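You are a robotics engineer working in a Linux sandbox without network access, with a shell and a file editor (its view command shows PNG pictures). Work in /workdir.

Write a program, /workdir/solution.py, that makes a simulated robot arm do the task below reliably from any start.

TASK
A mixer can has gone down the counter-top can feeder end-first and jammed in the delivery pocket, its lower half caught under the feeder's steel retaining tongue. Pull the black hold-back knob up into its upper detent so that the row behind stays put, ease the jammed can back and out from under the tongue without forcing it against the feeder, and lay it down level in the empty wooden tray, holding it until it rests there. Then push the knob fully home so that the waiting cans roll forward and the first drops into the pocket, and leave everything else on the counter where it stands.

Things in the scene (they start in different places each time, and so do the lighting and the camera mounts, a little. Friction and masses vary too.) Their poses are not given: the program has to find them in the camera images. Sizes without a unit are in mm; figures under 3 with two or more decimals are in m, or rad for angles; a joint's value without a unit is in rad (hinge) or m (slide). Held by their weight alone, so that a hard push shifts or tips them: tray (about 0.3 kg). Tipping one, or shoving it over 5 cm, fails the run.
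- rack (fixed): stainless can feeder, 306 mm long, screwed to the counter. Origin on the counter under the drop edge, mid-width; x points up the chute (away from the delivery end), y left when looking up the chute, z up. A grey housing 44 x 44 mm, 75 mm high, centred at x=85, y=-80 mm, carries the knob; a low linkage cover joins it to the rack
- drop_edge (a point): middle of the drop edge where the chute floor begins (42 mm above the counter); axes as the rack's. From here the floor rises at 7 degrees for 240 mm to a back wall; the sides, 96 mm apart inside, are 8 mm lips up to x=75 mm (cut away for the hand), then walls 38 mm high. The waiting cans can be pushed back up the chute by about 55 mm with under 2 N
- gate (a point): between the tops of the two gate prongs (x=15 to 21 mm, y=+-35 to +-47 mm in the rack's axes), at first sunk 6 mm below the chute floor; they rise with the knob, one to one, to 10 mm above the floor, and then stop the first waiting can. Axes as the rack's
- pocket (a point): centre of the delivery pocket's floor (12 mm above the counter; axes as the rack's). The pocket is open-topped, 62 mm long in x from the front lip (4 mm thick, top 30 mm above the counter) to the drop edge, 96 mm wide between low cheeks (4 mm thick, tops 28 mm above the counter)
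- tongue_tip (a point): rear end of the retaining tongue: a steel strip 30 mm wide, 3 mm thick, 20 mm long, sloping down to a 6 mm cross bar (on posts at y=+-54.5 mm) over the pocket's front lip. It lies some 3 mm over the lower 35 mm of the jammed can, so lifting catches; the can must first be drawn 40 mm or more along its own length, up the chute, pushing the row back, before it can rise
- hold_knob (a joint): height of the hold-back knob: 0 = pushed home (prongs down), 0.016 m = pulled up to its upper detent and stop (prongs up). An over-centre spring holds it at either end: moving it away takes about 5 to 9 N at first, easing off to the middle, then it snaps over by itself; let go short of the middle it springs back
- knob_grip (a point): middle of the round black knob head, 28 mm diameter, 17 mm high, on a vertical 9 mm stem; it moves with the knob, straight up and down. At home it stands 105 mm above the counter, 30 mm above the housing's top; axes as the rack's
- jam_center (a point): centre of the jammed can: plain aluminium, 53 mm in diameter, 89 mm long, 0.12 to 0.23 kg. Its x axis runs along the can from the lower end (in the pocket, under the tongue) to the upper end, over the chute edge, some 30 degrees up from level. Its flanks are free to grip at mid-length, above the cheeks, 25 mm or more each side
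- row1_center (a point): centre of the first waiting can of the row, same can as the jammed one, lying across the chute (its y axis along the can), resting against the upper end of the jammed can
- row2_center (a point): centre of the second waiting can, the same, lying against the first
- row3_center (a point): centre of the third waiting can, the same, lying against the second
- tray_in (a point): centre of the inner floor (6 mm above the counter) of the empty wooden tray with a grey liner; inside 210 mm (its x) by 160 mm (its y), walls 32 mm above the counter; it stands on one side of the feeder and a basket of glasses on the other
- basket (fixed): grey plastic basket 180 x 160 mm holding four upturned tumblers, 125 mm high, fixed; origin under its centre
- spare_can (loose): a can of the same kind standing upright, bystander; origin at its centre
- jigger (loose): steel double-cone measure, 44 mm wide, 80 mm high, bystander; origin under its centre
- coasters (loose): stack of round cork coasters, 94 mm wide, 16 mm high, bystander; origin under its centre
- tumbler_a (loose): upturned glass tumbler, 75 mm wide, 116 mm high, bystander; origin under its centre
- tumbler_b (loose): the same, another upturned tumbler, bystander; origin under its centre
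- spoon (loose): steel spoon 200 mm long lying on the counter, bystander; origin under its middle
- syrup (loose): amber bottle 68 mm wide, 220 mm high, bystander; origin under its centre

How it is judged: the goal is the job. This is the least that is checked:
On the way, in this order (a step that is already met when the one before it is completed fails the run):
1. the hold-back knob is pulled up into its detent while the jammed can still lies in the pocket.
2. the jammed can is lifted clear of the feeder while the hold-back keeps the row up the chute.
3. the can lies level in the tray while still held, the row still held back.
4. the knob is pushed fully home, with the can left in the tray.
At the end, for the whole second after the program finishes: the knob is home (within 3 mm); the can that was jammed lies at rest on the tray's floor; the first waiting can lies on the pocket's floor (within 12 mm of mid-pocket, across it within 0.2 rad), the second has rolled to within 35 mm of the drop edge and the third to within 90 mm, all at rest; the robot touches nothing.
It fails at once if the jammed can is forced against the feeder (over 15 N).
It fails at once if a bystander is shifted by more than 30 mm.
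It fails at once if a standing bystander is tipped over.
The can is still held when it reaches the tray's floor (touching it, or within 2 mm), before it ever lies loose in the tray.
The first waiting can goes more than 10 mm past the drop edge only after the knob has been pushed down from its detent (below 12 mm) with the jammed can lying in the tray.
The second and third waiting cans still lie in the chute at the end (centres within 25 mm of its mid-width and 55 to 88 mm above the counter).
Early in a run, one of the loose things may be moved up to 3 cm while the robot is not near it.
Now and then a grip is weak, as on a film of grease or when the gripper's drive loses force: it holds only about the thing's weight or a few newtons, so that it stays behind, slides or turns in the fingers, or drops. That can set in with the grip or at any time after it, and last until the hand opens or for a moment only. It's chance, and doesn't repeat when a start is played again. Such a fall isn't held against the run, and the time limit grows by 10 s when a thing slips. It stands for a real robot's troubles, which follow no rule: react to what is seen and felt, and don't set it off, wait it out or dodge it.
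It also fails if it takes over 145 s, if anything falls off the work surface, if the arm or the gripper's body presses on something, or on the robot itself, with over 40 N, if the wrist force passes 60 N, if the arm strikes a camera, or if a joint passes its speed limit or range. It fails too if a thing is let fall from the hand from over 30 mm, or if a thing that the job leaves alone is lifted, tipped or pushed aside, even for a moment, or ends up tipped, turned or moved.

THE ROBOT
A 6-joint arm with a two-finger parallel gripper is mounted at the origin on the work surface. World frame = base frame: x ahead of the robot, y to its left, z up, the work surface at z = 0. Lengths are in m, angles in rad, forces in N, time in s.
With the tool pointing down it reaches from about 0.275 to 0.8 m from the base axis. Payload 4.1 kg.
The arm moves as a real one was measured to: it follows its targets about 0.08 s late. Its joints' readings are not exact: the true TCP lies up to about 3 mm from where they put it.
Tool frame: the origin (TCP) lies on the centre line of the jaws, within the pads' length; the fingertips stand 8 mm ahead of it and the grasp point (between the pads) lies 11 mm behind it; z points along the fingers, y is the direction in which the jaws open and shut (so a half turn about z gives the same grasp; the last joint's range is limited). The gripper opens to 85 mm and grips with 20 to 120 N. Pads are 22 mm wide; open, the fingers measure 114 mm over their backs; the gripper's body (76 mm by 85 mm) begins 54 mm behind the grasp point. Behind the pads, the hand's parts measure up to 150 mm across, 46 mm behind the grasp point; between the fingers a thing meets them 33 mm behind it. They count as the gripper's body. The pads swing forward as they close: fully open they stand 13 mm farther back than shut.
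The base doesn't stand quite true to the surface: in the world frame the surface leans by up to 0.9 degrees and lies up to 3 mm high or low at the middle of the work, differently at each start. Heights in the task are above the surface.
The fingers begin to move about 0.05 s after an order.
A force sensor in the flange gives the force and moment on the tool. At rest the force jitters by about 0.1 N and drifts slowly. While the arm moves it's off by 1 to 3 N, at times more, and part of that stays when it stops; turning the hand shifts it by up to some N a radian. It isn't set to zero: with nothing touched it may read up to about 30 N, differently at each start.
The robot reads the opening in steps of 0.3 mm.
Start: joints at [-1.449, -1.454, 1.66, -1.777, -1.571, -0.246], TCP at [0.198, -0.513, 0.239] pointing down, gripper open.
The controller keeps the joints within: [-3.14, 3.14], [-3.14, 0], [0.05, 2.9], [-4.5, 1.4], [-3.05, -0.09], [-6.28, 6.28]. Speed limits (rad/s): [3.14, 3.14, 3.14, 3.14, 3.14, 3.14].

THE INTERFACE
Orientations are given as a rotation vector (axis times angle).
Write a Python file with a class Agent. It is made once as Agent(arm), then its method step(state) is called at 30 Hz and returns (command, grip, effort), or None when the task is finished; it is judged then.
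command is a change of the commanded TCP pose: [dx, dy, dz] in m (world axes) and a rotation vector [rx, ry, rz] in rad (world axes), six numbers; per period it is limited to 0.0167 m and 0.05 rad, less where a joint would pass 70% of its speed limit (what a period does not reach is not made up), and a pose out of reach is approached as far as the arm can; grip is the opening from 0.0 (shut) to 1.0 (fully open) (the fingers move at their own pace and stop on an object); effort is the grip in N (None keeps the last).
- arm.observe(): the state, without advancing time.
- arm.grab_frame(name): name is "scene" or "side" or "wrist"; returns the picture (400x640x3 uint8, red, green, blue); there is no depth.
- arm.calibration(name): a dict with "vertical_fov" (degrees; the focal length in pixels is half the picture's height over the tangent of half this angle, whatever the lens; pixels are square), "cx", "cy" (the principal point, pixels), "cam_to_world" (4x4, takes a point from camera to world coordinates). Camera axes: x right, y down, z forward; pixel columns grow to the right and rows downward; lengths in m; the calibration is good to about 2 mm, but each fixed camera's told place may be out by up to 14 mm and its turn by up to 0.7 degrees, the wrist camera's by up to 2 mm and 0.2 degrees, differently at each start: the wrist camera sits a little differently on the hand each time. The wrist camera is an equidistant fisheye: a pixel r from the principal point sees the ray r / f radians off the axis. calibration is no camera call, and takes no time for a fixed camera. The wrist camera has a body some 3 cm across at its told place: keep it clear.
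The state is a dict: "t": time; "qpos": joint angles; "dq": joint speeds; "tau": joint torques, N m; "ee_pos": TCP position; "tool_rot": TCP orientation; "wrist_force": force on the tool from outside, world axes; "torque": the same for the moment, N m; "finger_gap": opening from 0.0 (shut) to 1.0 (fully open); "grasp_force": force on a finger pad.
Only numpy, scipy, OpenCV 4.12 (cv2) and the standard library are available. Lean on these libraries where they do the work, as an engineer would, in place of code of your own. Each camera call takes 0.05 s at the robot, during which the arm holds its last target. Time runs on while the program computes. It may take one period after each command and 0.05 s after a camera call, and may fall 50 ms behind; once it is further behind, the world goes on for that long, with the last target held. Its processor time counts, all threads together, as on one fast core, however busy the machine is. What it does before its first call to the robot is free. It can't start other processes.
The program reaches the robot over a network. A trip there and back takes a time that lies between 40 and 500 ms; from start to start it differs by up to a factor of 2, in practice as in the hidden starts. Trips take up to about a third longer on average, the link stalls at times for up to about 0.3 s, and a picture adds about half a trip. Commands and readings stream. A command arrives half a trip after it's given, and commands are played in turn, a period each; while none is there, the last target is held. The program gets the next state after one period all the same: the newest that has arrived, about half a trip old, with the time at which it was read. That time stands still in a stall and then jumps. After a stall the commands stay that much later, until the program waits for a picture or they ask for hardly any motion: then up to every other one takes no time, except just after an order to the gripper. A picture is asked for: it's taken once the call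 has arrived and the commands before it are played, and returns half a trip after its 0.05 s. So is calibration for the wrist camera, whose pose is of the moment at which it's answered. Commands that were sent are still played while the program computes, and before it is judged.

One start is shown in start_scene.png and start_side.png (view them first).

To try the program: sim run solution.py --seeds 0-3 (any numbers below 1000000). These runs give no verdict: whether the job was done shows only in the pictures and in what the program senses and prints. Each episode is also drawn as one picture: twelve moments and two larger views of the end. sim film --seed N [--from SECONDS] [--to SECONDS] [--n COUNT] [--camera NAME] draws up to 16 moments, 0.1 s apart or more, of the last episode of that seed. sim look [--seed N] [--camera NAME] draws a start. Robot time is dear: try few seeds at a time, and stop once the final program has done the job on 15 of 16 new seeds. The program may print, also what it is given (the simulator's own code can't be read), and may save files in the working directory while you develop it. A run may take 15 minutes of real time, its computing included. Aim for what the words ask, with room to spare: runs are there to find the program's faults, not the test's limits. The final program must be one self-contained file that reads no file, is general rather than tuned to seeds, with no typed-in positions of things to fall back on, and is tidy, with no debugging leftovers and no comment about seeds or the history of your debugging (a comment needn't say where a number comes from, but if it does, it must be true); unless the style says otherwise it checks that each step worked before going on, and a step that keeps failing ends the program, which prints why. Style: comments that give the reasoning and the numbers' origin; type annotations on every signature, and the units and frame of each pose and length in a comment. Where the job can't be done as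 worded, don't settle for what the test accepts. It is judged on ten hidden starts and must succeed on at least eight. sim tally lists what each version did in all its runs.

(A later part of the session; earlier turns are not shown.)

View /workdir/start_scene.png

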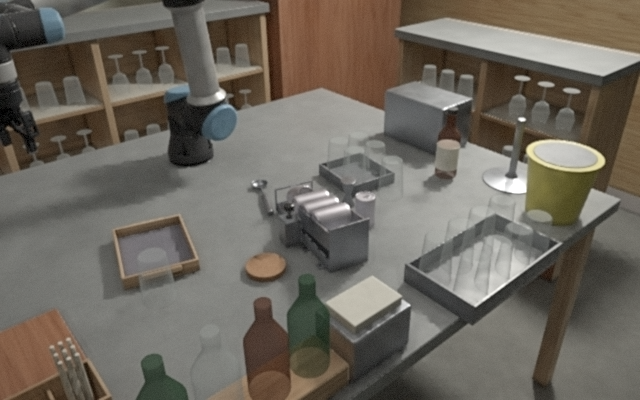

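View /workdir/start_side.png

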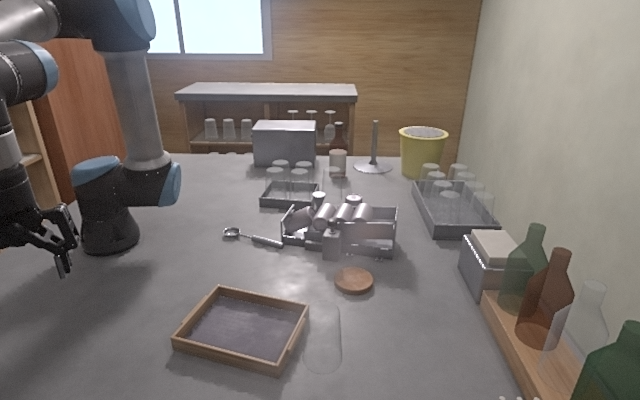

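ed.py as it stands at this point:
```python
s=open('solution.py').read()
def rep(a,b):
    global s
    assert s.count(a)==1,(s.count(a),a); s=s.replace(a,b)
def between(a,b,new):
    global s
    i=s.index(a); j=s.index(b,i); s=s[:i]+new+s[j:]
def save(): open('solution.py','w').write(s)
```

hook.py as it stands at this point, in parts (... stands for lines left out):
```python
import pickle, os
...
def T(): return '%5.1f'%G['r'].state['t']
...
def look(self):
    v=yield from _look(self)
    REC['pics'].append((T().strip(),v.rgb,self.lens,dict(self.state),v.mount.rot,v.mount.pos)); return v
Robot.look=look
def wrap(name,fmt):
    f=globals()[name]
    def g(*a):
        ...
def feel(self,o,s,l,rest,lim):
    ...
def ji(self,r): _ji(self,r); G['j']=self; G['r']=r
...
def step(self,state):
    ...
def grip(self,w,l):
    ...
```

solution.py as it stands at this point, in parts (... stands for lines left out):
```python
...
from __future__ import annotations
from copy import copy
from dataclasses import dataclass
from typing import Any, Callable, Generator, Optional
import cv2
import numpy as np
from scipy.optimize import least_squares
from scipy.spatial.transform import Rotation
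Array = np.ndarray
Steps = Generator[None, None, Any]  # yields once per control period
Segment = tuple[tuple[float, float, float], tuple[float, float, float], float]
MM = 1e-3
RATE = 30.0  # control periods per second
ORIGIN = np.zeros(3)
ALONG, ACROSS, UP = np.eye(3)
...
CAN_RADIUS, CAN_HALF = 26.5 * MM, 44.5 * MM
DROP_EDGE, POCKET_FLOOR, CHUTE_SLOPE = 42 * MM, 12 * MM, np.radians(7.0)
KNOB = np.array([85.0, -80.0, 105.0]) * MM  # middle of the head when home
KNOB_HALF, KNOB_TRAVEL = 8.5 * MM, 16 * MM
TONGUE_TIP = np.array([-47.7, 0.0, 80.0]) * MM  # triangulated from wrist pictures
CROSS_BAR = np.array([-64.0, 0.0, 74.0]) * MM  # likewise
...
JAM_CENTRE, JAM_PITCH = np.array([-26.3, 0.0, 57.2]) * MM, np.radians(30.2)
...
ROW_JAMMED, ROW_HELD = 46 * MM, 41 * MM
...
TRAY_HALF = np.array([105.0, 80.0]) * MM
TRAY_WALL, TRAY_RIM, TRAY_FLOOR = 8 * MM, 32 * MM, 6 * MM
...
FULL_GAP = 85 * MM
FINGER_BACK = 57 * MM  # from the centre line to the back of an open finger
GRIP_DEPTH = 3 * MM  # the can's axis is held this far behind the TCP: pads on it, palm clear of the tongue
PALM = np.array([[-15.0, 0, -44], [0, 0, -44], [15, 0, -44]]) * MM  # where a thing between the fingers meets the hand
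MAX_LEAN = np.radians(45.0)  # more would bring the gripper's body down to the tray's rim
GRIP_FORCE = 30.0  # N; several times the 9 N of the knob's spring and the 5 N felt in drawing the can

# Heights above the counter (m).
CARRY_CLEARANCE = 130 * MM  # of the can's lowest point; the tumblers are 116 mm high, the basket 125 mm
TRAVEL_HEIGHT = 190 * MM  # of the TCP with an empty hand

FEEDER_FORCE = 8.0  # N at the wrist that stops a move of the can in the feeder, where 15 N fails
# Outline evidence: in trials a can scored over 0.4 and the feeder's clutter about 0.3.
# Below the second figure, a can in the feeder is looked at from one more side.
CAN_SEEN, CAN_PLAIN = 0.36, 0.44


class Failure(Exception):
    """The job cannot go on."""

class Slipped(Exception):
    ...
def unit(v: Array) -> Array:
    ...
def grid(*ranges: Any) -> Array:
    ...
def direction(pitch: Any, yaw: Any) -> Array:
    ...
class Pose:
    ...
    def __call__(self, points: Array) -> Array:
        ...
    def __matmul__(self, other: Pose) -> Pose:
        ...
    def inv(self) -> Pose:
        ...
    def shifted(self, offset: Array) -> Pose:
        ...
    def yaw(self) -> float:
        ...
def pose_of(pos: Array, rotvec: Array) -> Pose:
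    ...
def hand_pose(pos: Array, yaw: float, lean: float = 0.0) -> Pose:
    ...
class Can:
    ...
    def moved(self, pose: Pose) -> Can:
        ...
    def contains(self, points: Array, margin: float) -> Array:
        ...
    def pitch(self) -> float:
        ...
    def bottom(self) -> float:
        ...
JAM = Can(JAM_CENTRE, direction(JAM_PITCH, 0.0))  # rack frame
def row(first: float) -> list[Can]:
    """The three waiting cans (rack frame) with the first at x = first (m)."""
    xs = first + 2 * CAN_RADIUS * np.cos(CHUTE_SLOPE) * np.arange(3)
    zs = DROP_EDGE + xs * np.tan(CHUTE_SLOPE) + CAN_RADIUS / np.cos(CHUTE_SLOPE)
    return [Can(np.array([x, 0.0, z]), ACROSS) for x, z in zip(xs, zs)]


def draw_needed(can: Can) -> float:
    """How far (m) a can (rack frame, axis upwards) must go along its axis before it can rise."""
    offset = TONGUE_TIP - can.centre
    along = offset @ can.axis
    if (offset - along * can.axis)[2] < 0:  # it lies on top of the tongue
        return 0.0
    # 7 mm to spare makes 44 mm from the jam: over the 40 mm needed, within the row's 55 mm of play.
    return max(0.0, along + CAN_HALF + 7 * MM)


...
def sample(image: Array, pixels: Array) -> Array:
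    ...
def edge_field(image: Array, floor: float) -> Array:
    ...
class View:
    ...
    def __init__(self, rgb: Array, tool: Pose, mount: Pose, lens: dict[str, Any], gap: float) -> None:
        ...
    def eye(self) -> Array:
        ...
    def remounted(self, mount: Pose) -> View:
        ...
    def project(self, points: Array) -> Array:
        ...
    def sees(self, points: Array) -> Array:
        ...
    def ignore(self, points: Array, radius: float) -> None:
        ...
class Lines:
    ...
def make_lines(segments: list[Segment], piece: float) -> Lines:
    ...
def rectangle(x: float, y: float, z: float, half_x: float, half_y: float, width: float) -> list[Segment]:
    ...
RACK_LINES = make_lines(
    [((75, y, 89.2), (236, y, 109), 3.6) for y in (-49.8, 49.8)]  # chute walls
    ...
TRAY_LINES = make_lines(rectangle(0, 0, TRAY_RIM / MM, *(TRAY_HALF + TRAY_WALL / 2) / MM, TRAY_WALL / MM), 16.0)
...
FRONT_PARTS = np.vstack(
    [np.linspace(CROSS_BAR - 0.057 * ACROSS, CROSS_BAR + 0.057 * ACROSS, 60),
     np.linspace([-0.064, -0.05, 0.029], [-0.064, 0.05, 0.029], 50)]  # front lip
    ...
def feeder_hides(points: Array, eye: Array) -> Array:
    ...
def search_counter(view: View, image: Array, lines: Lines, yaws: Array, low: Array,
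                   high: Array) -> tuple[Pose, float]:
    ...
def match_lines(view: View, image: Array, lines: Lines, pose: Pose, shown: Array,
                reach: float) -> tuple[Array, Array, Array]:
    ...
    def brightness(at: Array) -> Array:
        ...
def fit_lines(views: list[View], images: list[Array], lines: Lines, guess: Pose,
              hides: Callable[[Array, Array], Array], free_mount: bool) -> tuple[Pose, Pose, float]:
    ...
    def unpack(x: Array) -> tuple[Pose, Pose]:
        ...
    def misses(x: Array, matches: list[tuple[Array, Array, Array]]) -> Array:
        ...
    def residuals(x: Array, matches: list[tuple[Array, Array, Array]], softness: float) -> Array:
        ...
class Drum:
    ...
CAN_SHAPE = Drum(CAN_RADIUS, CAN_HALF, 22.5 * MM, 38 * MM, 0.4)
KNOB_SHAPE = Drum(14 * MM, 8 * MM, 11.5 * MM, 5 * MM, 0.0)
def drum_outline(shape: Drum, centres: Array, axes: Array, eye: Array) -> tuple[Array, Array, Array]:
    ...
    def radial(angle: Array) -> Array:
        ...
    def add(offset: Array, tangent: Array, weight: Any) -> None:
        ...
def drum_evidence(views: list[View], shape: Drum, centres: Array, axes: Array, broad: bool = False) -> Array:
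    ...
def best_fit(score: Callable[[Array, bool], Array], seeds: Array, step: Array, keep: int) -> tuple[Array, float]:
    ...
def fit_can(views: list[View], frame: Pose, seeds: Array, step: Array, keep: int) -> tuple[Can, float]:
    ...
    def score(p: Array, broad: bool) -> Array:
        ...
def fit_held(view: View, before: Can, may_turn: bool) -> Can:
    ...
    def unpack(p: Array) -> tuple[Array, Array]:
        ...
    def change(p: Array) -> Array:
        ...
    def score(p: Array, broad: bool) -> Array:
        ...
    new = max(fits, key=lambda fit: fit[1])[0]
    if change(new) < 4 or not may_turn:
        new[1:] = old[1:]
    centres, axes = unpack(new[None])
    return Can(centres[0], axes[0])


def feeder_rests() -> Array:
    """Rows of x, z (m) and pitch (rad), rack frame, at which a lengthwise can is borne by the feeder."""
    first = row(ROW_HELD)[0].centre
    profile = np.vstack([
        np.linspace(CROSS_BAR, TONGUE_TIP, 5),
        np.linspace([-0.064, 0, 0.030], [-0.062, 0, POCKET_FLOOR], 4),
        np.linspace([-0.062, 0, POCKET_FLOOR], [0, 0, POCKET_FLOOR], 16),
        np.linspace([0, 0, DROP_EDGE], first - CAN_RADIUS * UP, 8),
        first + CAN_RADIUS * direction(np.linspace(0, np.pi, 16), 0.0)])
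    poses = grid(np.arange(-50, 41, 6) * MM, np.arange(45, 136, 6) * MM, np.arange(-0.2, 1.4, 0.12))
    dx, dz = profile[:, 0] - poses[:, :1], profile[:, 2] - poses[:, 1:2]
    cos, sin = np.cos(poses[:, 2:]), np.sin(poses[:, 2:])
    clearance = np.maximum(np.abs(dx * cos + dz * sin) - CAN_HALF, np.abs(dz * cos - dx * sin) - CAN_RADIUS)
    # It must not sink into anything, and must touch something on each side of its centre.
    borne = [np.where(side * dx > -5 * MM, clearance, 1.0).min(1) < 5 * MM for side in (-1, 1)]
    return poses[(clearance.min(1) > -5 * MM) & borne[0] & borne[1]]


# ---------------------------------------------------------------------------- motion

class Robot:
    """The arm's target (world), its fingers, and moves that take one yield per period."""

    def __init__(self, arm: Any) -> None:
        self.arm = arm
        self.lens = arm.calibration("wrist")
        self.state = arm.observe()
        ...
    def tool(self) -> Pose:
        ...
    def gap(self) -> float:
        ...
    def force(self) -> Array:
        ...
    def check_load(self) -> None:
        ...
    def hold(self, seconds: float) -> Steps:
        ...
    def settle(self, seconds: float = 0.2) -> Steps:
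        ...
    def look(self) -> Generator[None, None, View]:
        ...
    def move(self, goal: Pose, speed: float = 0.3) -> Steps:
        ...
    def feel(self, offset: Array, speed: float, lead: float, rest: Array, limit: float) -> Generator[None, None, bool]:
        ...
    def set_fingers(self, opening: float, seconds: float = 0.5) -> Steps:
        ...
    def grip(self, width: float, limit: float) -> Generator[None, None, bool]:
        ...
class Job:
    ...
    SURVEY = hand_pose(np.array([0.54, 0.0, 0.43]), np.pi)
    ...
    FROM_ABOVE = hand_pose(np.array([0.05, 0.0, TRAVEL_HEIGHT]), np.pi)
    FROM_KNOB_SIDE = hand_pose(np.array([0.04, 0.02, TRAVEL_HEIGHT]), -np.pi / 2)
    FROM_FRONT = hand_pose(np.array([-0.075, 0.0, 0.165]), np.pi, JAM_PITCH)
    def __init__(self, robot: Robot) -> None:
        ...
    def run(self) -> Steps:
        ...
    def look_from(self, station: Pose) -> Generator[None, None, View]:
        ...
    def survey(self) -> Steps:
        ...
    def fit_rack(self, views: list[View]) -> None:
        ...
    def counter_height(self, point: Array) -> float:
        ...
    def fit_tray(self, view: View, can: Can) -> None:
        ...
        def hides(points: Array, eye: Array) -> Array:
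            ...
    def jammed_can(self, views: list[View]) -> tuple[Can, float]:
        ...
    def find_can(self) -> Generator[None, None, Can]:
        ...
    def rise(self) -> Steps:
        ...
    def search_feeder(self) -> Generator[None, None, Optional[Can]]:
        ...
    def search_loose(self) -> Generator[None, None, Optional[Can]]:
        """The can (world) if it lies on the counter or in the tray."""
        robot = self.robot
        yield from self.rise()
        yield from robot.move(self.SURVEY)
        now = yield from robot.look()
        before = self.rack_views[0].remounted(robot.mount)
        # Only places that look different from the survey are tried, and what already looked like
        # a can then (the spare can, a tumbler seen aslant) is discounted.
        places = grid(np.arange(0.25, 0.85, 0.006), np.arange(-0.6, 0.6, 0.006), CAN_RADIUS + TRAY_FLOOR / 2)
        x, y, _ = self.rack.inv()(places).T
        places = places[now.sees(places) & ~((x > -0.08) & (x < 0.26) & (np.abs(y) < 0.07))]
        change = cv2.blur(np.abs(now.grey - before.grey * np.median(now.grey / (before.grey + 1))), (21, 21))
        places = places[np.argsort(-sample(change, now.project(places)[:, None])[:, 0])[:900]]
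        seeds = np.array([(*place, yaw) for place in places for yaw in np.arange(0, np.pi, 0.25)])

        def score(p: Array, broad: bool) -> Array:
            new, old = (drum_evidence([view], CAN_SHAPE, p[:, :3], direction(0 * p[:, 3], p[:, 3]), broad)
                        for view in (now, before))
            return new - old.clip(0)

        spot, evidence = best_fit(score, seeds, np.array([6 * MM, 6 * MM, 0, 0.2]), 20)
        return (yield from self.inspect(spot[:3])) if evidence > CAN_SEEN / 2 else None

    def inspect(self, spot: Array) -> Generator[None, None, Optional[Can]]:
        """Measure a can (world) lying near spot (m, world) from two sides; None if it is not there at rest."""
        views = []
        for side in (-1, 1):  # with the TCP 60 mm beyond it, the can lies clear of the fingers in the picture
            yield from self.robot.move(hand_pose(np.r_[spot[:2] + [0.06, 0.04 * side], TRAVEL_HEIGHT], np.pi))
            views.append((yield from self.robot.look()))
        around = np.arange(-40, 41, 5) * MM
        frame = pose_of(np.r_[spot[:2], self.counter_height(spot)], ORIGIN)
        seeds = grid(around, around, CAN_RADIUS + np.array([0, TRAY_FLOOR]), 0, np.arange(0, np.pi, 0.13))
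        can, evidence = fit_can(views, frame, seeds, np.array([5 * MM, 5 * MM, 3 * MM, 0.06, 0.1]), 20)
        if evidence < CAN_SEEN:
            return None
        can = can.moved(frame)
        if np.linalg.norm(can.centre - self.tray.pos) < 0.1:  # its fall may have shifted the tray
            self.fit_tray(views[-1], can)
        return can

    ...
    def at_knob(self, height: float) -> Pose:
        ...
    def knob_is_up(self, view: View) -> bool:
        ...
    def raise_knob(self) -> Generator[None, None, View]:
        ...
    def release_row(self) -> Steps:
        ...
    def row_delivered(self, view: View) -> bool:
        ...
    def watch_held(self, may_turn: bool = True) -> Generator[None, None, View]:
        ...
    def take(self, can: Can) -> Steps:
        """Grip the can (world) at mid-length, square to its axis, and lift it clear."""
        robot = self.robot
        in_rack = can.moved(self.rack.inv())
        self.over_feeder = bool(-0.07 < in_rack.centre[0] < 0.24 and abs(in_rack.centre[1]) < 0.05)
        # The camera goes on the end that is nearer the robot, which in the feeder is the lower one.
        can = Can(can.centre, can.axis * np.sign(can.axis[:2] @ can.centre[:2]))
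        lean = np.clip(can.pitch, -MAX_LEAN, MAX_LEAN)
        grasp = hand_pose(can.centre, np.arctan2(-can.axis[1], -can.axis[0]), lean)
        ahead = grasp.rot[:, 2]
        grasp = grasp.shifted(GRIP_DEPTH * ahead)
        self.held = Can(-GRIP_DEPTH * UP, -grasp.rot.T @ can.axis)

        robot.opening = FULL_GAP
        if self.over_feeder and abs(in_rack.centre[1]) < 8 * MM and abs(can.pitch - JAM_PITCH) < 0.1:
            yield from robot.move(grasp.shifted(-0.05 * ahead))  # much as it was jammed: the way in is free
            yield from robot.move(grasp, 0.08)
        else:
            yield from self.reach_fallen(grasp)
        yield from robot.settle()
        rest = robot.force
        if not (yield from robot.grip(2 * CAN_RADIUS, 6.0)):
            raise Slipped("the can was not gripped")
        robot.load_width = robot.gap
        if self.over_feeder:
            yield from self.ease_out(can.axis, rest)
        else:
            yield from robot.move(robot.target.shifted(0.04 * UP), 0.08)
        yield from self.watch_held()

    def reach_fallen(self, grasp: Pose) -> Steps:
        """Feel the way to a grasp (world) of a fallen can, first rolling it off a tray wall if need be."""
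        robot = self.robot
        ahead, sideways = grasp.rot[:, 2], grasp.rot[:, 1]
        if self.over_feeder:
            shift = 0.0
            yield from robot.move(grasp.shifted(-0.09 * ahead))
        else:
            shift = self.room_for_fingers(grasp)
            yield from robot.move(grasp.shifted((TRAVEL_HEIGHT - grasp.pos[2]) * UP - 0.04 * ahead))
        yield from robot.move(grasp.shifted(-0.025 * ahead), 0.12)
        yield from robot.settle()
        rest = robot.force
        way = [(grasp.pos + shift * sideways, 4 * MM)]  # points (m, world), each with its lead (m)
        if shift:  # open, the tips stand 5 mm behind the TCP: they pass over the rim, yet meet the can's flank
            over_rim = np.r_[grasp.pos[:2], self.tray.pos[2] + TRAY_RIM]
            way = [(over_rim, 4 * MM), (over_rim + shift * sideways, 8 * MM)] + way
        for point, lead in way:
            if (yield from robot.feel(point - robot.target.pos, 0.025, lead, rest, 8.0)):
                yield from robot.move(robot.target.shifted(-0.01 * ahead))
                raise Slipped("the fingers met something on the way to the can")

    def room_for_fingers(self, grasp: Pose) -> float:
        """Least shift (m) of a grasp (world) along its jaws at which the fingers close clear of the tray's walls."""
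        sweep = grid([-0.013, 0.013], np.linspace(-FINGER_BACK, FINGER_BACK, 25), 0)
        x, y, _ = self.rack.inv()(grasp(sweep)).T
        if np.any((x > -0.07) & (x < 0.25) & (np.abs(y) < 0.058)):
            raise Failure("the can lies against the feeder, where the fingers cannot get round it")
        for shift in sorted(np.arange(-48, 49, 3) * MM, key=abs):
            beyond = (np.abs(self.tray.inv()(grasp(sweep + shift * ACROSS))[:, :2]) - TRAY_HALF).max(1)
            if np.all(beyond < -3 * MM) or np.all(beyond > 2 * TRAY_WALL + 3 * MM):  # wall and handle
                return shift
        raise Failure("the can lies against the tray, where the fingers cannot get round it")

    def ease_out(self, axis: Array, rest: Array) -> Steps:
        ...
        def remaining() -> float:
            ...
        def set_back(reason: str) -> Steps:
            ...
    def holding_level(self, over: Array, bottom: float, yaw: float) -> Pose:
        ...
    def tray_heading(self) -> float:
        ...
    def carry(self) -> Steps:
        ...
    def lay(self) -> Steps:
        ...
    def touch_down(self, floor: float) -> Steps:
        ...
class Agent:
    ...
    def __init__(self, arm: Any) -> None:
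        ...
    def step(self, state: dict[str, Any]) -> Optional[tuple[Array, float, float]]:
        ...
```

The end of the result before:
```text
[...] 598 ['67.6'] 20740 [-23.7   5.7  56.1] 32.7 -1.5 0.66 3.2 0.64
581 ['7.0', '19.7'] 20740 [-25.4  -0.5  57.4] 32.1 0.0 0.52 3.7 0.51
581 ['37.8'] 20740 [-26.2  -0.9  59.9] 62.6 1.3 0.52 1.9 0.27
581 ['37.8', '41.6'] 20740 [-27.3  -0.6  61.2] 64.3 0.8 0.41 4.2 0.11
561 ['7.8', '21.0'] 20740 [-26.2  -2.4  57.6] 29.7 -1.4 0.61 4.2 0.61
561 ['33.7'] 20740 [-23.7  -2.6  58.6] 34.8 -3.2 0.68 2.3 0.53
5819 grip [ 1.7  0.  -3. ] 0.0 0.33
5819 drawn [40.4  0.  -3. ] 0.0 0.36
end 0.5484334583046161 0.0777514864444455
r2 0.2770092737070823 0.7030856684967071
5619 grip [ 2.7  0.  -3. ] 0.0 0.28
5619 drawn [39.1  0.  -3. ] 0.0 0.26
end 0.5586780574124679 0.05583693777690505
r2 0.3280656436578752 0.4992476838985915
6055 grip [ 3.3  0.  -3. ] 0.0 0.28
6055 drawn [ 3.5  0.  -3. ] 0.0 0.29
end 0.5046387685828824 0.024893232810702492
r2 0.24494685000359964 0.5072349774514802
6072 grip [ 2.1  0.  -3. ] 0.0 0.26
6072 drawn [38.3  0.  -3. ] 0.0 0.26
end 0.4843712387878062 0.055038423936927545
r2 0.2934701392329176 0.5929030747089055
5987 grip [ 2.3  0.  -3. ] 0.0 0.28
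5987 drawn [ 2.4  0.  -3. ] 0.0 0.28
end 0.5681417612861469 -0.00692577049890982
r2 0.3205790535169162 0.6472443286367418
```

```bash
cd /workdir; echo '{52:("p[2]>118",64,8),-33:("p[2]>70",53.2,200),4:("np.hypot(*q[:2])<10 and q[2]<110",64,8),37:("p[2]>86",53.0,40)}' > fault.txt
cat solution.py hook.py > dev.py; sim run dev.py --seeds 1,2,4,5 | cut -c1-150 | grep -v -E "fit_lines|search_c| gf "
```

```text
seed 1: ran (67.3 s, 2.27 s of it while the program computed)
  peaks (forces smoothed over 0.04 s; joint_speed as a share of its limit): {'wrist_N': 15.21, 'joint_speed': 0.55}
  printed:
     11.7  14.4 grip True peak 2.8
     14.4  15.4 feel [ 0.  0. 16.] False peak 9.3 z 112.1
     20.2 fit_can (array([-26.3  ,  -0.252,  57.2  ]), array([0.864, 0.007, 0.503]), 0.44)
     22.7  25.2 grip True peak 5.5
     26.1  27.7 feel [13.  3.  7.] False peak 4.5 z 63.0
     28.7 fit_held (array([ 0.86,  0.  , -3.  ]), -0.0)
     28.7  31.2 feel [25.  6. 15.] False peak 4.7 z 76.7
     32.1 fit_held (array([ 1.183,  0.   , -3.   ]), -0.0)
     32.1  33.0 feel [ 0.  0. 12.] False peak 3.7 z 86.6
     33.8 INJECTED 64 [ 13.232   0.12  119.017]
     33.0  34.2 feel [ 0.  0. 40.] False peak 3.4 z 114.3
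     35.5 fit_held (array([27.711,  0.   , 13.32 ]), 26.2)
     42.4 fit_held (array([27.462,  0.   , 13.197]), 26.2)
     44.4 fit_held (array([27.267,  0.   , 13.101]), 26.2)
     44.8  46.6 feel [ -0.  -0. -34.] False peak 1.7 z 49.0
     47.2  49.4 feel [ -0.  -0. -17.] True peak 1.3 z 35.1
     51.2 fit_held (array([26.825,  0.   , 12.883]), 26.2)
     55.0 fit_can (array([-0.897,  0.255, 33.596]), array([-0.002,  1.   ,  0.   ]), 0.74)
     58.1  59.3 feel [ -0.  -0. -18.] False peak 5.7 z 131.7
     59.9  62.0 feel [-0. -0. -9.] True peak 4.4 z 121.4
     65.8 fit_can (array([-33.785,  -5.186,  38.5  ]), array([-0.018,  1.   ,  0.   ]), 0.52)
     65.8 fit_can (array([138.003,  -4.974,  86.651]), array([-0.002,  1.   ,  0.   ]), 0.1)
    Done: the can lies in the tray, the knob is home and the first can is in the pocket.
    saved d/run_581.pk
seed 2: ran (104.7 s, 4.08 s of it while the program computed)
  peaks (forces smoothed over 0.04 s; joint_speed as a share of its limit): {'wrist_N': 17.78, 'joint_speed': 0.55}
  printed:
     12.4  15.7 grip True peak 3.3
     15.7  16.8 feel [ 0.  0. 16.] False peak 8.5 z 111.3
     21.9 fit_can (array([-26.3 ,  -2.32,  57.2 ]), array([ 0.864, -0.026,  0.503]), 0.56)
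     24.7  28.1 grip True peak 5.2
     29.1  31.4 feel [13.  0.  8.] False peak 4.3 z 60.5
     32.6 fit_held (array([ 0.018,  0.   , -3.   ]), 0.0)
     33.7 INJECTED 53.2 [-0.957 -3.109 70.106]
     32.6  35.6 feel [25.  0. 14.] False peak 5.9 z 74.2
     36.8 fit_held (array([45.305,  0.   , -3.   ]), 0.0)
    37 s: the can slid in the fingers.
     43.5 fit_can (array([-25.916,  -1.827,  62.237]), array([0.562, 0.004, 0.827]), 0.51)
     43.5 fit_can (array([-26.3  ,  -2.177,  57.2  ]), array([ 0.864, -0.012,  0.503]), 0.33)
     47.1  51.7 feel [ 18.   1. -18.] False peak 1.3 z 61.8
     52.6  55.9 grip True peak 3.8
     56.8  59.2 feel [ 8.  0. 12.] False peak 3.4 z 69.4
     60.2 fit_held (array([ 1.647,  0.   , -2.682]), 10.9)
     60.2  64.3 feel [22.  1. 33.] False peak 3.7 z 99.8
     65.4 fit_held (array([ 0.088, -0.   , -2.983]), 10.9)
     65.4  66.6 feel [ 0.  0. 12.] False peak 3.2 z 111.1
     66.6  68.2 feel [ 0.  0. 40.] False peak 3.6 z 144.2
     69.9 fit_held (array([-0.115, -0.   , -3.022]), 10.9)
     75.9 fit_held (array([-0.602, -0.   , -3.116]), 10.9)
     78.3 fit_held (array([ 0.096, -0.   , -2.981]), 10.9)
     78.8  80.9 feel [ -0.  -0. -34.] False peak 1.2 z 39.8
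     81.7  84.8 feel [ -0.  -0. -15.] True peak 1.8 z 24.6
     86.8 fit_held (array([ 0.034, -0.   , -2.993]), 10.9)
     91.4 fit_can (array([-0.938,  1.197, 33.027]), array([-0.015,  1.   ,  0.   ]), 0.64)
     94.3  95.9 feel [ -0.  -0. -18.] False peak 5.6 z 130.6
     96.7  99.0 feel [-0. -0. -9.] True peak 5.7 z 120.1
    103.1 fit_can (array([-39.291,   4.209,  38.5  ]), array([0.044, 0.999, 0.   ]), 0.49)
    103.1 fit_can (array([146.252,  -7.372,  86.651]), array([0.04 , 0.999, 0.   ]), 0.06)
    Done: the can lies in the tray, the knob is home and the first can is in the pocket.
    saved d/run_561.pk
seed 4: ran (96.62 s, 4.0 s of it while the program computed)
  peaks (forces smoothed over 0.04 s; joint_speed as a share of its limit): {'wrist_N': 15.08, 'joint_speed': 0.55}
  printed:
     11.7  14.3 grip True peak 6.8
     14.3  15.3 feel [ 0.  0. 16.] False peak 12.4 z 112.6
     20.2 fit_can (array([-26.3  ,   0.403,  57.2  ]), array([0.864, 0.011, 0.503]), 0.6)
     22.7  25.4 grip True peak 4.7
     26.3  28.1 feel [13. -3.  7.] False peak 3.9 z 65.2
     29.1 fit_held (array([ 0.964,  0.   , -3.   ]), 0.0)
     29.1  31.4 feel [25. -5. 15.] False peak 4.3 z 78.6
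     32.4 fit_held (array([ 0.813,  0.   , -3.   ]), 0.0)
     32.4  33.3 feel [ 0.  0. 12.] False peak 3.5 z 88.0
     33.3  34.6 feel [ 0.  0. 40.] False peak 3.3 z 116.3
     36.0 fit_held (array([-0.24, -0.  , -3.  ]), 0.0)
     41.3 fit_held (array([ 0.455,  0.   , -3.   ]), 0.0)
     42.0 INJECTED 64 [-192.007  280.223  108.962]
    43 s: the can left the fingers.
     54.6 fit_can (array([ 0.4  , -0.755, 28.836]), array([0.239, 0.971, 0.028]), 0.58)
     59.9  63.3 feel [  0.   1. -25.] False peak 1.1 z 36.3
     63.9  66.5 grip True peak 3.7
     68.3 fit_held (array([ 0.562,  0.   , -3.   ]), 0.0)
     70.7 fit_held (array([-0.185, -0.   , -3.   ]), 0.0)
     72.9 fit_held (array([ 0.072,  0.   , -3.   ]), 0.0)
     73.4  75.3 feel [ -0.  -0. -34.] False peak 1.2 z 51.5
     75.9  79.3 feel [ -0.  -0. -15.] True peak 2.5 z 33.9
     80.9 fit_held (array([ 0.425,  0.   , -3.   ]), 0.0)
     84.8 fit_can (array([-0.115, -0.614, 33.334]), array([0.01, 1.  , 0.  ]), 0.66)
     88.5  89.7 feel [ -0.  -0. -18.] False peak 6.0 z 133.8
     90.3  91.4 feel [-0. -0. -9.] True peak 5.2 z 125.3
     95.1 fit_can (array([-24.491,  -1.668,  38.5  ]), array([0.092, 0.996, 0.   ]), 0.53)
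     95.1 fit_can (array([147.863,  -1.488,  86.651]), array([0.046, 0.999, 0.   ]), 0.03)
    Done: the can lies in the tray, the knob is home and the first can is in the pocket.
    saved d/run_607.pk
seed 5: stopped at 89.79 s: the force at the wrist passed 60 N (89.79 s, 10.58 s of it while the program computed)
  peaks (forces smoothed over 0.04 s; joint_speed as a share of its limit): {'wrist_N': 60.32, 'joint_speed': 0.55}
  printed:
     12.8  16.3 grip True peak 4.2
     16.3  17.5 feel [ 0.  0. 16.] False peak 11.4 z 109.7
     22.5 fit_can (array([-26.3  ,   0.438,  57.2  ]), array([ 0.864, -0.019,  0.503]), 0.57)
     25.1  28.5 grip True peak 4.0
     29.5  31.5 feel [13. -2.  7.] False peak 4.0 z 61.0
     32.8 fit_held (array([ 0.718,  0.   , -3.   ]), 0.0)
     32.8  35.9 feel [25. -3. 15.] False peak 4.4 z 74.9
     37.0 fit_held (array([ 0.526,  0.   , -3.   ]), 0.0)
     37.8 INJECTED 53.0 [13.522 -0.375 86.014]
     37.0  38.1 feel [ 0.  0. 12.] False peak 3.6 z 84.4
     38.1  39.6 feel [ 0.  0. 40.] False peak 2.9 z 111.6
    40 s: the can left the fingers.
     46.1 fit_can (array([ -1.901, -12.671, 110.502]), array([0.834, 0.085, 0.545]), 0.37)
     46.1 fit_can (array([-26.3  ,  -1.065,  57.2  ]), array([ 0.863, -0.05 ,  0.503]), 0.22)
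     50.6 fit_can (array([-6.031, 14.687, 92.735]), array([0.956, 0.007, 0.292]), 0.36)
     50.6 fit_can (array([-26.3  ,   0.904,  57.2  ]), array([ 0.855, -0.125,  0.503]), 0.18)
     61.3 fit_can (array([-39.461, -37.463,  35.196]), array([ 0.992, -0.125,  0.015]), 0.34)
     66.3 fit_can (array([-9.582, 15.183, 92.621]), array([ 0.614, -0.052,  0.788]), 0.39)
     66.3 fit_can (array([-26.3 ,  -1.15,  57.2 ]), array([ 0.863, -0.046,  0.503]), 0.22)
     71.0 fit_can (array([-10.819,  14.83 ,  93.489]), array([ 0.637, -0.047,  0.769]), 0.34)
     71.0 fit_can (array([-26.3  ,   0.569,  57.2  ]), array([ 0.854, -0.135,  0.503]), 0.19)
     82.0 fit_can (array([-41.054, -37.591,  34.891]), array([-0.985,  0.101, -0.137]), 0.36)
     85.5  89.2 feel [  3.  -0. -25.] True peak 5.4 z 38.0
    89 s: the fingers met something on the way to the can.
seed 1 drawn, picture: /workdir/pics/film_22_1.png
seed 2 drawn, picture: /workdir/pics/film_22_2.png
seed 4 drawn, picture: /workdir/pics/film_22_4.png
seed 5 drawn, picture: /workdir/pics/film_22_5.png
4 run
```

```bash
cd /workdir; sim film --seed 5 --from 38 --to 89.7 --n 12 --camera wrist
```

View /workdir/pics/film_22_5.png

```text
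picture: /workdir/pics/part_1_5.png
```

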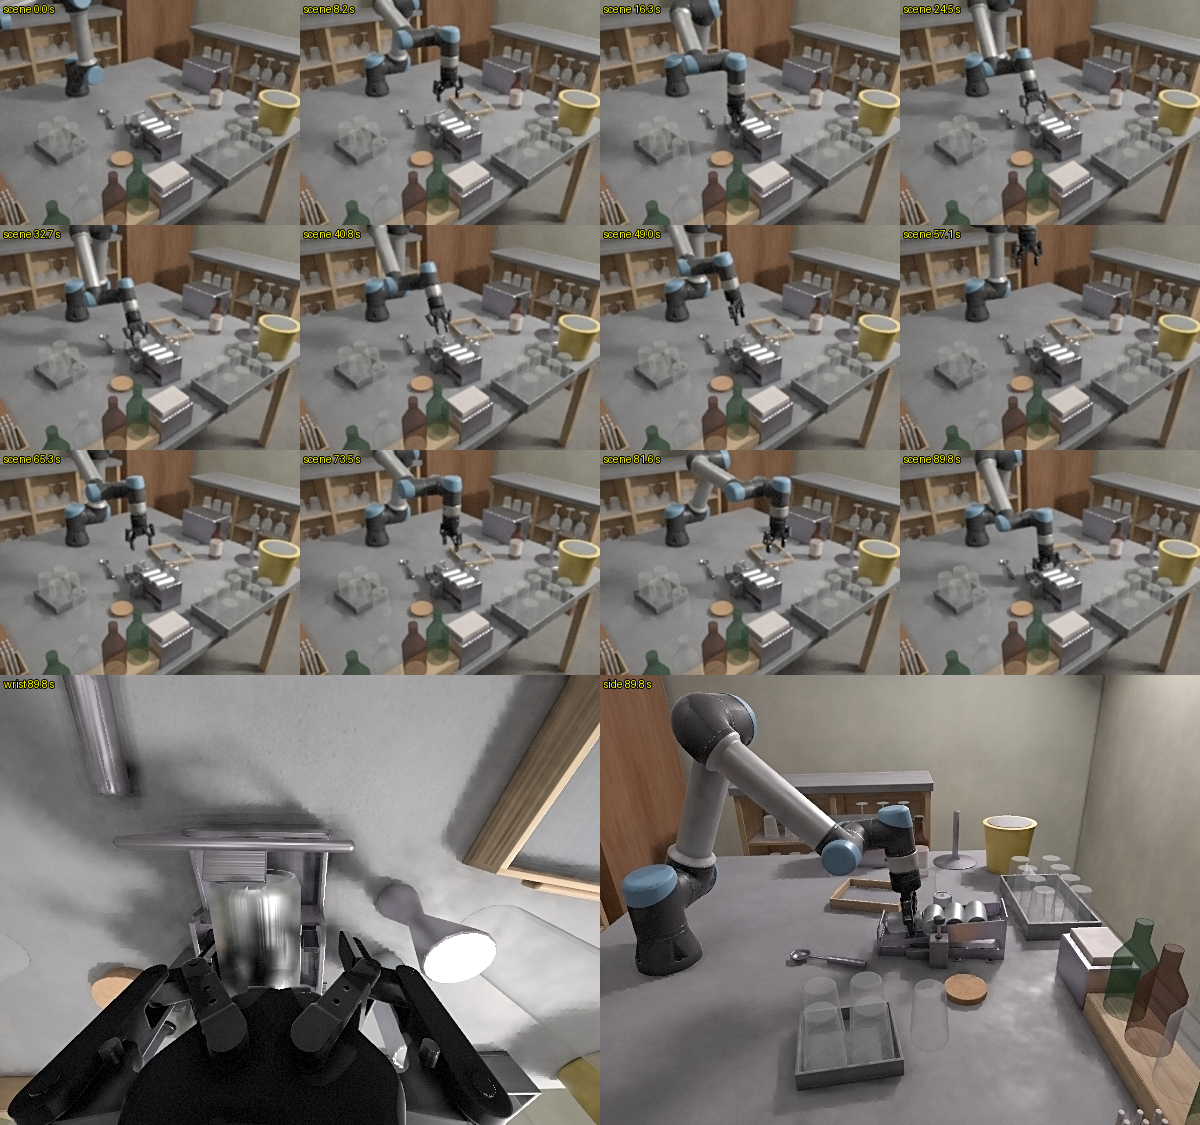

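View /workdir/pics/part_1_5.png

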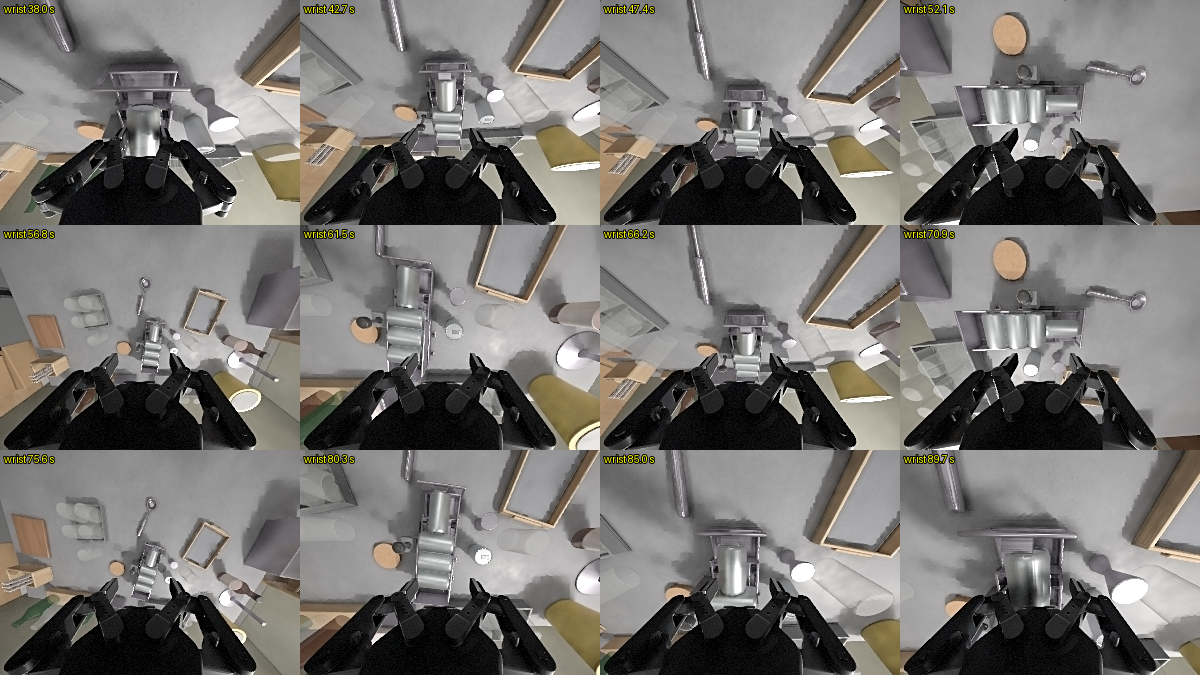

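```bash
cd /workdir; python3 - <<'E'
from ed import *
between("def feeder_rests","# ---------------------------------------------------------------------------- motion",'''def feeder_rests() -> Array:
    """Rows of x, z (m) and pitch (rad), rack frame, at which a lengthwise can is borne by the feeder."""
    poses = grid(np.arange(-48, 49, 6) * MM, np.arange(45, 136, 6) * MM, np.arange(-0.12, 1.4, 0.12))
    cos, sin = np.cos(poses[:, 2:]), np.sin(poses[:, 2:])
    possible = np.zeros(len(poses), bool)
    for pushed_back in np.arange(0, 55, 13) * MM:  # the can may still hold the row off the prongs
        first = row(ROW_HELD + pushed_back)[0].centre
        profile = np.vstack([  # side view of tongue, front lip, pocket floor, chute floor and first can
            np.linspace(CROSS_BAR, TONGUE_TIP, 5),
            np.linspace([-0.064, 0, 0.030], [-0.062, 0, POCKET_FLOOR], 4),
            np.linspace([-0.062, 0, POCKET_FLOOR], [0, 0, POCKET_FLOOR], 16),
            np.linspace([0, 0, DROP_EDGE], first - CAN_RADIUS * UP, 12),
            first + CAN_RADIUS * direction(np.linspace(0, 1.3 * np.pi, 20), 0.0)])
        dx, dz = profile[:, 0] - poses[:, :1], profile[:, 2] - poses[:, 1:2]
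        clearance = np.maximum(np.abs(dx * cos + dz * sin) - CAN_HALF, np.abs(dz * cos - dx * sin) - CAN_RADIUS)
        # It must not sink into anything, and must touch something on each side of its centre.
        borne = [np.where(side * dx > -5 * MM, clearance, 1.0).min(1) < 4 * MM for side in (-1, 1)]
        possible |= (clearance.min(1) > -5 * MM) & borne[0] & borne[1]
    return poses[possible]


''')
rep('''def draw_needed''','''def above_feeder(points: Array, margin: float) -> Array:
    """Which points (m, rack frame) lie over the feeder's footprint grown by margin (m)."""
    x, y = points[..., 0], points[..., 1]
    return (x > -0.066 - margin) & (x < 0.245 + margin) & (np.abs(y) < 0.052 + margin)


def draw_needed''')
rep('''        x, y, _ = self.rack.inv()(places).T
        places = places[now.sees(places) & ~((x > -0.08) & (x < 0.26) & (np.abs(y) < 0.07))]
''','''        places = places[now.sees(places) & ~above_feeder(self.rack.inv()(places), 20 * MM)]
''')
rep('''        if evidence < CAN_SEEN:
            return None
        can = can.moved(frame)
''','''        can = can.moved(frame)
        if evidence < CAN_PLAIN or above_feeder(self.rack.inv()(can.centre), 15 * MM):
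            return None
''')
rep("bool(-0.07 < in_rack.centre[0] < 0.24 and abs(in_rack.centre[1]) < 0.05)","bool(above_feeder(in_rack.centre, 0.0))")
rep('''        x, y, _ = self.rack.inv()(grasp(sweep)).T
        if np.any((x > -0.07) & (x < 0.25) & (np.abs(y) < 0.058)):
''','''        if above_feeder(self.rack.inv()(grasp(sweep)), 5 * MM).any():
''')
rep("grasp.shifted(-0.025 * ahead), 0.12","grasp.shifted(-0.018 * ahead), 0.1")
rep("[(grasp.pos + shift * sideways, 4 * MM)]","[(grasp.pos + shift * sideways, 2 * MM)]")
rep("(over_rim, 4 * MM)","(over_rim, 2 * MM)")
rep('''# Below the second figure, a can in the feeder is looked at from one more side.''','''# The second figure is asked for where a plainer picture is to be had, or is to be expected.''')
save()
s=open('hook.py').read()
s=s.replace("v.mount.rot,v.mount.pos)); return v","v.mount.rot,v.mount.pos))\n    j=G['j']\n    if G.get('done'): pickle.dump((REC['log'],REC['pics'],dict(rack=(j.rack.rot,j.rack.pos),tray=(j.tray.rot,j.tray.pos))),open('d/run_%d.pk'%(j.rack.pos[0]*1e3),'wb'))\n    return v")
open('hook.py','w').write(s)
E
python3 -c "
from solution import *
r=feeder_rests();print(len(r)); print(r[np.abs(r[:,2]-.12)<.01]*1e3)" | head -30
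echo '{52:("p[2]>92",53.2,60),-33:("p[2]>84",53.2,200),10:("p[2]>112",53.2,200),37:("p[2]>86",53.0,40)}' > fault.txt
cat solution.py hook.py > dev.py; sim run dev.py --seeds 1,2,3,5 | cut -c1-150 | grep -v -E "fit_lines|search_c| gf "
```

```text
509
[[-48. 105. 120.]
 [-30. 105. 120.]
 [-30. 111. 120.]
 [-24. 105. 120.]
 [-24. 111. 120.]
 [-18. 111. 120.]
 [-12. 111. 120.]
 [ -6.  69. 120.]
 [ -6.  75. 120.]
 [ -6.  81. 120.]
 [ -6.  87. 120.]
 [ -6.  93. 120.]
 [ -6.  99. 120.]
 [ -6. 105. 120.]
 [ -6. 111. 120.]
 [  0.  69. 120.]
 [  0.  75. 120.]
 [  0.  81. 120.]
 [  6.  69. 120.]
 [ 12.  69. 120.]
 [ 18.  69. 120.]
 [ 24.  69. 120.]
 [ 24.  75. 120.]
 [ 24. 123. 120.]
 [ 30. 123. 120.]
 [ 30. 129. 120.]
 [ 36. 123. 120.]
 [ 36. 129. 120.]
 [ 42. 123. 120.]
seed 1: ran (100.24 s, 7.83 s of it while the program computed)
  peaks (forces smoothed over 0.04 s; joint_speed as a share of its limit): {'wrist_N': 15.49, 'joint_speed': 0.55}
  printed:
     11.7  14.6 grip True peak 1.8
     14.6  15.5 feel [ 0.  0. 16.] False peak 9.6 z 112.2
     20.3 fit_can (array([-26.3  ,  -0.201,  57.2  ]), array([0.864, 0.004, 0.503]), 0.43)
     22.9  25.4 grip True peak 5.7
     26.2  28.0 feel [13.  3.  7.] False peak 5.4 z 63.0
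     28.8 fit_held (array([ 0.855,  0.   , -3.   ]), 0.0)
     28.8  31.5 feel [25.  6. 15.] False peak 5.2 z 76.9
     32.5 fit_held (array([ 1.815,  0.   , -3.   ]), 0.0)
     32.5  33.5 feel [ 0.  0. 12.] False peak 4.2 z 86.2
     33.5 INJECTED 53.2 [13.527 -0.018 92.951]
     33.5  34.7 feel [ 0.  0. 40.] False peak 3.8 z 115.1
     36.0 fit_held (array([-31.128,   0.   ,   0.066]), 13.1)
    37 s: the can left the fingers.
     42.4 fit_can (array([-27.794,  -1.005,  62.357]), array([ 0.659, -0.017,  0.752]), 0.53)
     42.4 fit_can (array([-26.3  ,  -1.495,  57.2  ]), array([ 0.864, -0.034,  0.503]), 0.38)
     48.0  52.5 feel [ 12.   2. -13.] False peak 0.8 z 63.6
     53.2  56.0 grip True peak 4.2
     56.9  58.6 feel [10.  2. 11.] False peak 4.9 z 71.8
     59.6 fit_held (array([ 1.72 ,  0.   , -2.907]), 3.1)
     59.6  62.4 feel [25.  5. 28.] True peak 8.0 z 92.5
     63.4 fit_held (array([ 2.888,  0.   , -2.843]), 3.1)
     63.4  64.2 feel [5. 1. 6.] False peak 3.0 z 99.2
     65.1 fit_held (array([ 2.29 ,  0.   , -2.876]), 3.1)
     65.1  66.1 feel [ 0.  0. 12.] False peak 3.3 z 109.2
     66.1  67.3 feel [ 0.  0. 40.] False peak 3.4 z 138.2
     68.6 fit_held (array([ 1.723,  0.   , -2.907]), 3.1)
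     75.0 fit_held (array([ 1.387,  0.   , -2.925]), 3.1)
     77.2 fit_held (array([ 2.134,  0.   , -2.884]), 3.1)
     77.8  79.6 feel [ -0.  -0. -34.] False peak 1.3 z 48.0
     80.3  81.9 feel [ -0.  -0. -15.] True peak 3.9 z 34.7
     83.5 fit_held (array([ 2.433,  0.   , -2.868]), 3.1)
     87.8 fit_can (array([-0.81 ,  0.001, 31.975]), array([-0.003,  1.   ,  0.   ]), 0.73)
     91.0  92.1 feel [ -0.  -0. -18.] False peak 5.8 z 132.8
     92.7  94.9 feel [-0. -0. -9.] True peak 6.0 z 121.3
     98.6 fit_can (array([-35.098,  -0.944,  38.5  ]), array([0.053, 0.999, 0.   ]), 0.56)
     98.6 fit_can (array([138.302,  -5.169,  86.651]), array([-0.002,  1.   ,  0.   ]), 0.09)
    Done: the can lies in the tray, the knob is home and the first can is in the pocket.
    saved d/run_581.pk
seed 2: stopped at 155.01 s: out of time (155.01 s, 18.17 s of it while the program computed)
  peaks (forces smoothed over 0.04 s; joint_speed as a share of its limit): {'wrist_N': 32.07, 'joint_speed': 0.65}
  printed:
     12.6  16.2 grip True peak 5.4
     16.2  17.3 feel [ 0.  0. 16.] False peak 8.3 z 111.0
     22.3 fit_can (array([-26.3  ,  -2.267,  57.2  ]), array([ 0.864, -0.024,  0.503]), 0.56)
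     25.0  28.3 grip True peak 2.0
     29.4  31.7 feel [13.  0.  8.] False peak 2.1 z 60.4
     32.8 fit_held (array([11.258,  0.   , -3.   ]), 0.0)
     32.8  33.0 feel [-1. -0. -1.] False peak 1.8 z 62.6
    33 s: the can slid in the fingers.
     39.7 fit_can (array([-26.574,  -1.762,  58.774]), array([ 0.848, -0.015,  0.53 ]), 0.62)
     39.7 fit_can (array([-26.3  ,  -2.432,  57.2  ]), array([ 0.864, -0.029,  0.503]), 0.6)
     45.9  49.4 grip True peak 5.1
     50.6  52.8 feel [13.  0.  8.] False peak 4.1 z 60.2
     54.0 fit_held (array([-0.961,  0.   , -3.   ]), -0.0)
     54.0  57.2 feel [24.  0. 14.] False peak 4.5 z 73.3
     58.5 fit_held (array([-0.267,  0.   , -3.   ]), -0.0)
     58.9 INJECTED 53.2 [12.051 -3.676 84.324]
     58.5  59.7 feel [ 0.  0. 12.] False peak 3.6 z 83.3
     59.7  61.1 feel [ 0.  0. 40.] False peak 1.6 z 110.7
     62.7 fit_held (array([36.326,  0.   ,  9.478]), 18.9)
    68 s: the can left the fingers.
     79.8 fit_can (array([-52.043,   1.571,  20.03 ]), array([-0.056,  0.998, -0.003]), 0.49)
     85.7 fit_can (array([ 0.435, -4.251, 67.803]), array([ 0.991, -0.007,  0.132]), 0.65)
     85.7 fit_can (array([-26.3  ,  -2.681,  57.2  ]), array([ 0.864, -0.03 ,  0.503]), 0.25)
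     90.6  93.6 feel [  2.   0. -18.] False peak 1.1 z 63.4
     94.4  97.6 grip True peak 6.4
     98.7 101.8 feel [5. 0. 1.] True peak 3.5 z 61.2
    102.9 fit_held (array([-16.117,   0.   ,  -3.   ]), -0.0)
    102.9 103.7 feel [-14.  -1.  -2.] False peak 3.5 z 61.2
    104 s: the can slid in the fingers.
    110.3 fit_can (array([ 1.901, -2.959, 67.478]), array([ 0.991, -0.014,  0.133]), 0.6)
    110.3 fit_can (array([-26.3  ,  -1.744,  57.2  ]), array([ 0.864, -0.021,  0.503]), 0.25)
    116.4 119.6 feel [  2.   0. -18.] False peak 1.0 z 63.2
    120.4 123.6 grip True peak 2.9
    124.7 127.6 feel [3. 0. 0.] True peak 3.5 z 60.9
    128.9 fit_held (array([-14.419,   0.   ,  -3.   ]), -0.0)
    128.9 129.5 feel [-12.  -0.  -2.] False peak 3.2 z 60.9
    130 s: the can slid in the fingers.
    136.5 fit_can (array([-0.972, -1.518, 71.11 ]), array([ 0.989, -0.045,  0.143]), 0.61)
    136.5 fit_can (array([-26.3  ,  -0.776,  57.2  ]), array([ 0.864, -0.009,  0.503]), 0.28)
    143.4 146.9 feel [  3.   0. -18.] False peak 0.9 z 66.3
    147.7 151.3 grip True peak 1.8
seed 3: stopped at 145.01 s: out of time (145.01 s, 21.24 s of it while the program computed)
  peaks (forces smoothed over 0.04 s; joint_speed as a share of its limit): {'wrist_N': 10.6, 'joint_speed': 0.55}
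  printed:
     12.6  16.1 grip True peak 7.4
     16.1  17.4 feel [ 0.  0. 16.] False peak 12.8 z 112.0
     22.5 fit_can (array([-26.3  ,   0.866,  57.2  ]), array([0.864, 0.01 , 0.503]), 0.57)
     25.2  28.7 grip True peak 4.9
     29.8  32.1 feel [13.  3.  8.] False peak 4.3 z 60.3
     33.4 fit_held (array([ 0.135,  0.   , -3.   ]), 0.0)
     33.4  36.6 feel [24.  6. 15.] False peak 3.9 z 74.1
     37.8 fit_held (array([ 0.774,  0.   , -3.   ]), 0.0)
     37.8  38.9 feel [ 0.  0. 12.] False peak 3.2 z 83.0
     39.8 INJECTED 53.2 [ 13.357   1.669 112.545]
     38.9  40.6 feel [ 0.  0. 40.] False peak 3.1 z 114.2
     42.2 fit_held (array([-46.593,  -0.   , -24.118]), 23.0)
     48.1 fit_held (array([-21.151,   0.   ,  -4.25 ]), 16.1)
    51 s: the can left the fingers.
     62.6 fit_can (array([23.194, 21.436, 29.15 ]), array([-0.985, -0.128,  0.112]), 0.25)
     68.0 fit_can (array([-24.541,   0.145,  60.757]), array([ 0.277, -0.016,  0.961]), 0.44)
     68.0 fit_can (array([-26.3  ,   0.358,  57.2  ]), array([0.863, 0.042, 0.503]), 0.23)
     74.2 fit_can (array([-24.972,   0.169,  61.975]), array([ 0.27 , -0.02 ,  0.963]), 0.35)
     74.2 fit_can (array([-26.3  ,  -0.563,  57.2  ]), array([ 0.861, -0.079,  0.503]), 0.18)
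     89.1 fit_can (array([23.345, 35.911, 16.829]), array([-0.988, -0.149,  0.033]), 0.24)
     94.4 fit_can (array([-25.252,   0.241,  64.305]), array([0.232, 0.015, 0.973]), 0.44)
     94.4 fit_can (array([-26.3  ,   0.433,  57.2  ]), array([0.863, 0.044, 0.503]), 0.22)
    101.7 107.6 feel [ 12.   3. -13.] False peak 0.7 z 62.3
    108.4 112.0 grip True peak 2.3
    112.9 115.1 feel [ 3.  1. 15.] False peak 3.6 z 72.7
    116.3 fit_held (array([ 3.699,  0.   , -0.677]), 32.1)
    116.3 122.1 feel [11.  3. 49.] False peak 5.9 z 118.7
    123.4 fit_held (array([ 3.65 ,  0.   , -0.709]), 32.1)
    123.4 124.5 feel [ 0.  0. 12.] False peak 3.3 z 131.1
    124.5 126.2 feel [ 0.  0. 40.] False peak 3.5 z 160.2
    127.9 fit_held (array([ 4.621,  0.   , -0.099]), 32.1)
    134.1 fit_held (array([ 3.386,  0.   , -0.874]), 32.1)
    136.8 fit_held (array([ 3.627,  0.   , -0.723]), 32.1)
    137.4 139.9 feel [ -0.  -0. -34.] False peak 1.1 z 37.5
    140.7 142.3 feel [ -0.  -0. -15.] True peak 3.2 z 26.6
    144.2 fit_held (array([ 3.679,  0.   , -0.69 ]), 32.1)
seed 5: ran (110.87 s, 6.99 s of it while the program computed)
  peaks (forces smoothed over 0.04 s; joint_speed as a share of its limit): {'wrist_N': 20.09, 'joint_speed': 0.55}
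  printed:
     12.9  16.3 grip True peak 4.6
     16.3  17.5 feel [ 0.  0. 16.] False peak 11.7 z 109.7
     22.5 fit_can (array([-26.3  ,   0.101,  57.2  ]), array([ 0.864, -0.001,  0.503]), 0.56)
     25.1  28.5 grip True peak 4.0
     29.5  31.5 feel [13. -2.  7.] False peak 3.9 z 60.5
     32.8 fit_held (array([-0.149, -0.   , -3.   ]), 0.0)
     32.8  35.8 feel [25. -3. 14.] False peak 4.1 z 74.0
     36.9 fit_held (array([ 0.281,  0.   , -3.   ]), 0.0)
     37.8 INJECTED 53.0 [12.77   0.117 86.065]
     36.9  38.1 feel [ 0.  0. 12.] False peak 3.2 z 83.8
     38.1  39.6 feel [ 0.  0. 40.] False peak 2.8 z 110.4
    40 s: the can left the fingers.
     46.1 fit_can (array([-28.517,  -0.469,  63.886]), array([0.59 , 0.025, 0.807]), 0.48)
     46.1 fit_can (array([-26.3  ,  -0.399,  57.2  ]), array([ 0.864, -0.033,  0.503]), 0.33)
     51.8  57.9 feel [ 13.  -1. -13.] False peak 0.8 z 62.5
     58.6  61.9 grip True peak 4.9
     63.0  63.0 feel [ 9. -1. 12.] True peak 0.0 z 62.0
     64.2 fit_held (array([ 1.439,  0.   , -2.784]), 8.5)
     65.3  70.8 feel [34. -3. 42.] False peak 2.5 z 98.4
     71.9 fit_held (array([ 1.488,  0.   , -2.777]), 8.5)
     71.9  73.1 feel [ 0.  0. 12.] False peak 2.5 z 109.9
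     73.1  74.8 feel [ 0.  0. 40.] False peak 2.9 z 142.7
     76.4 fit_held (array([ 1.89 ,  0.   , -2.717]), 8.5)
     82.5 fit_held (array([ 1.653,  0.   , -2.752]), 8.5)
     84.9 fit_held (array([ 0.536,  0.   , -2.92 ]), 8.5)
     85.5  87.7 feel [ -0.  -0. -34.] False peak 1.2 z 46.3
     88.5  90.0 feel [ -0.  -0. -15.] True peak 3.6 z 35.4
     92.0 fit_held (array([ 0.446,  0.   , -2.933]), 8.5)
     96.3 fit_can (array([-0.078,  0.965, 33.336]), array([0.023, 1.   , 0.   ]), 0.71)
    100.2 102.0 feel [ -0.  -0. -18.] False peak 5.9 z 126.6
    102.9 105.1 feel [-0. -0. -9.] True peak 5.8 z 119.9
    109.1 fit_can (array([-23.38 ,   2.403,  38.5  ]), array([0.081, 0.997, 0.   ]), 0.56)
    109.1 fit_can (array([143.443,  -3.73 ,  86.651]), array([0.045, 0.999, 0.   ]), -0.01)
    Done: the can lies in the tray, the knob is home and the first can is in the pocket.
    saved d/run_598.pk
seed 1 drawn, picture: /workdir/pics/film_26_1.png
seed 2 drawn, picture: /workdir/pics/film_26_2.png
seed 3 drawn, picture: /workdir/pics/film_26_3.png
seed 5 drawn, picture: /workdir/pics/film_26_5.png
4 run
```

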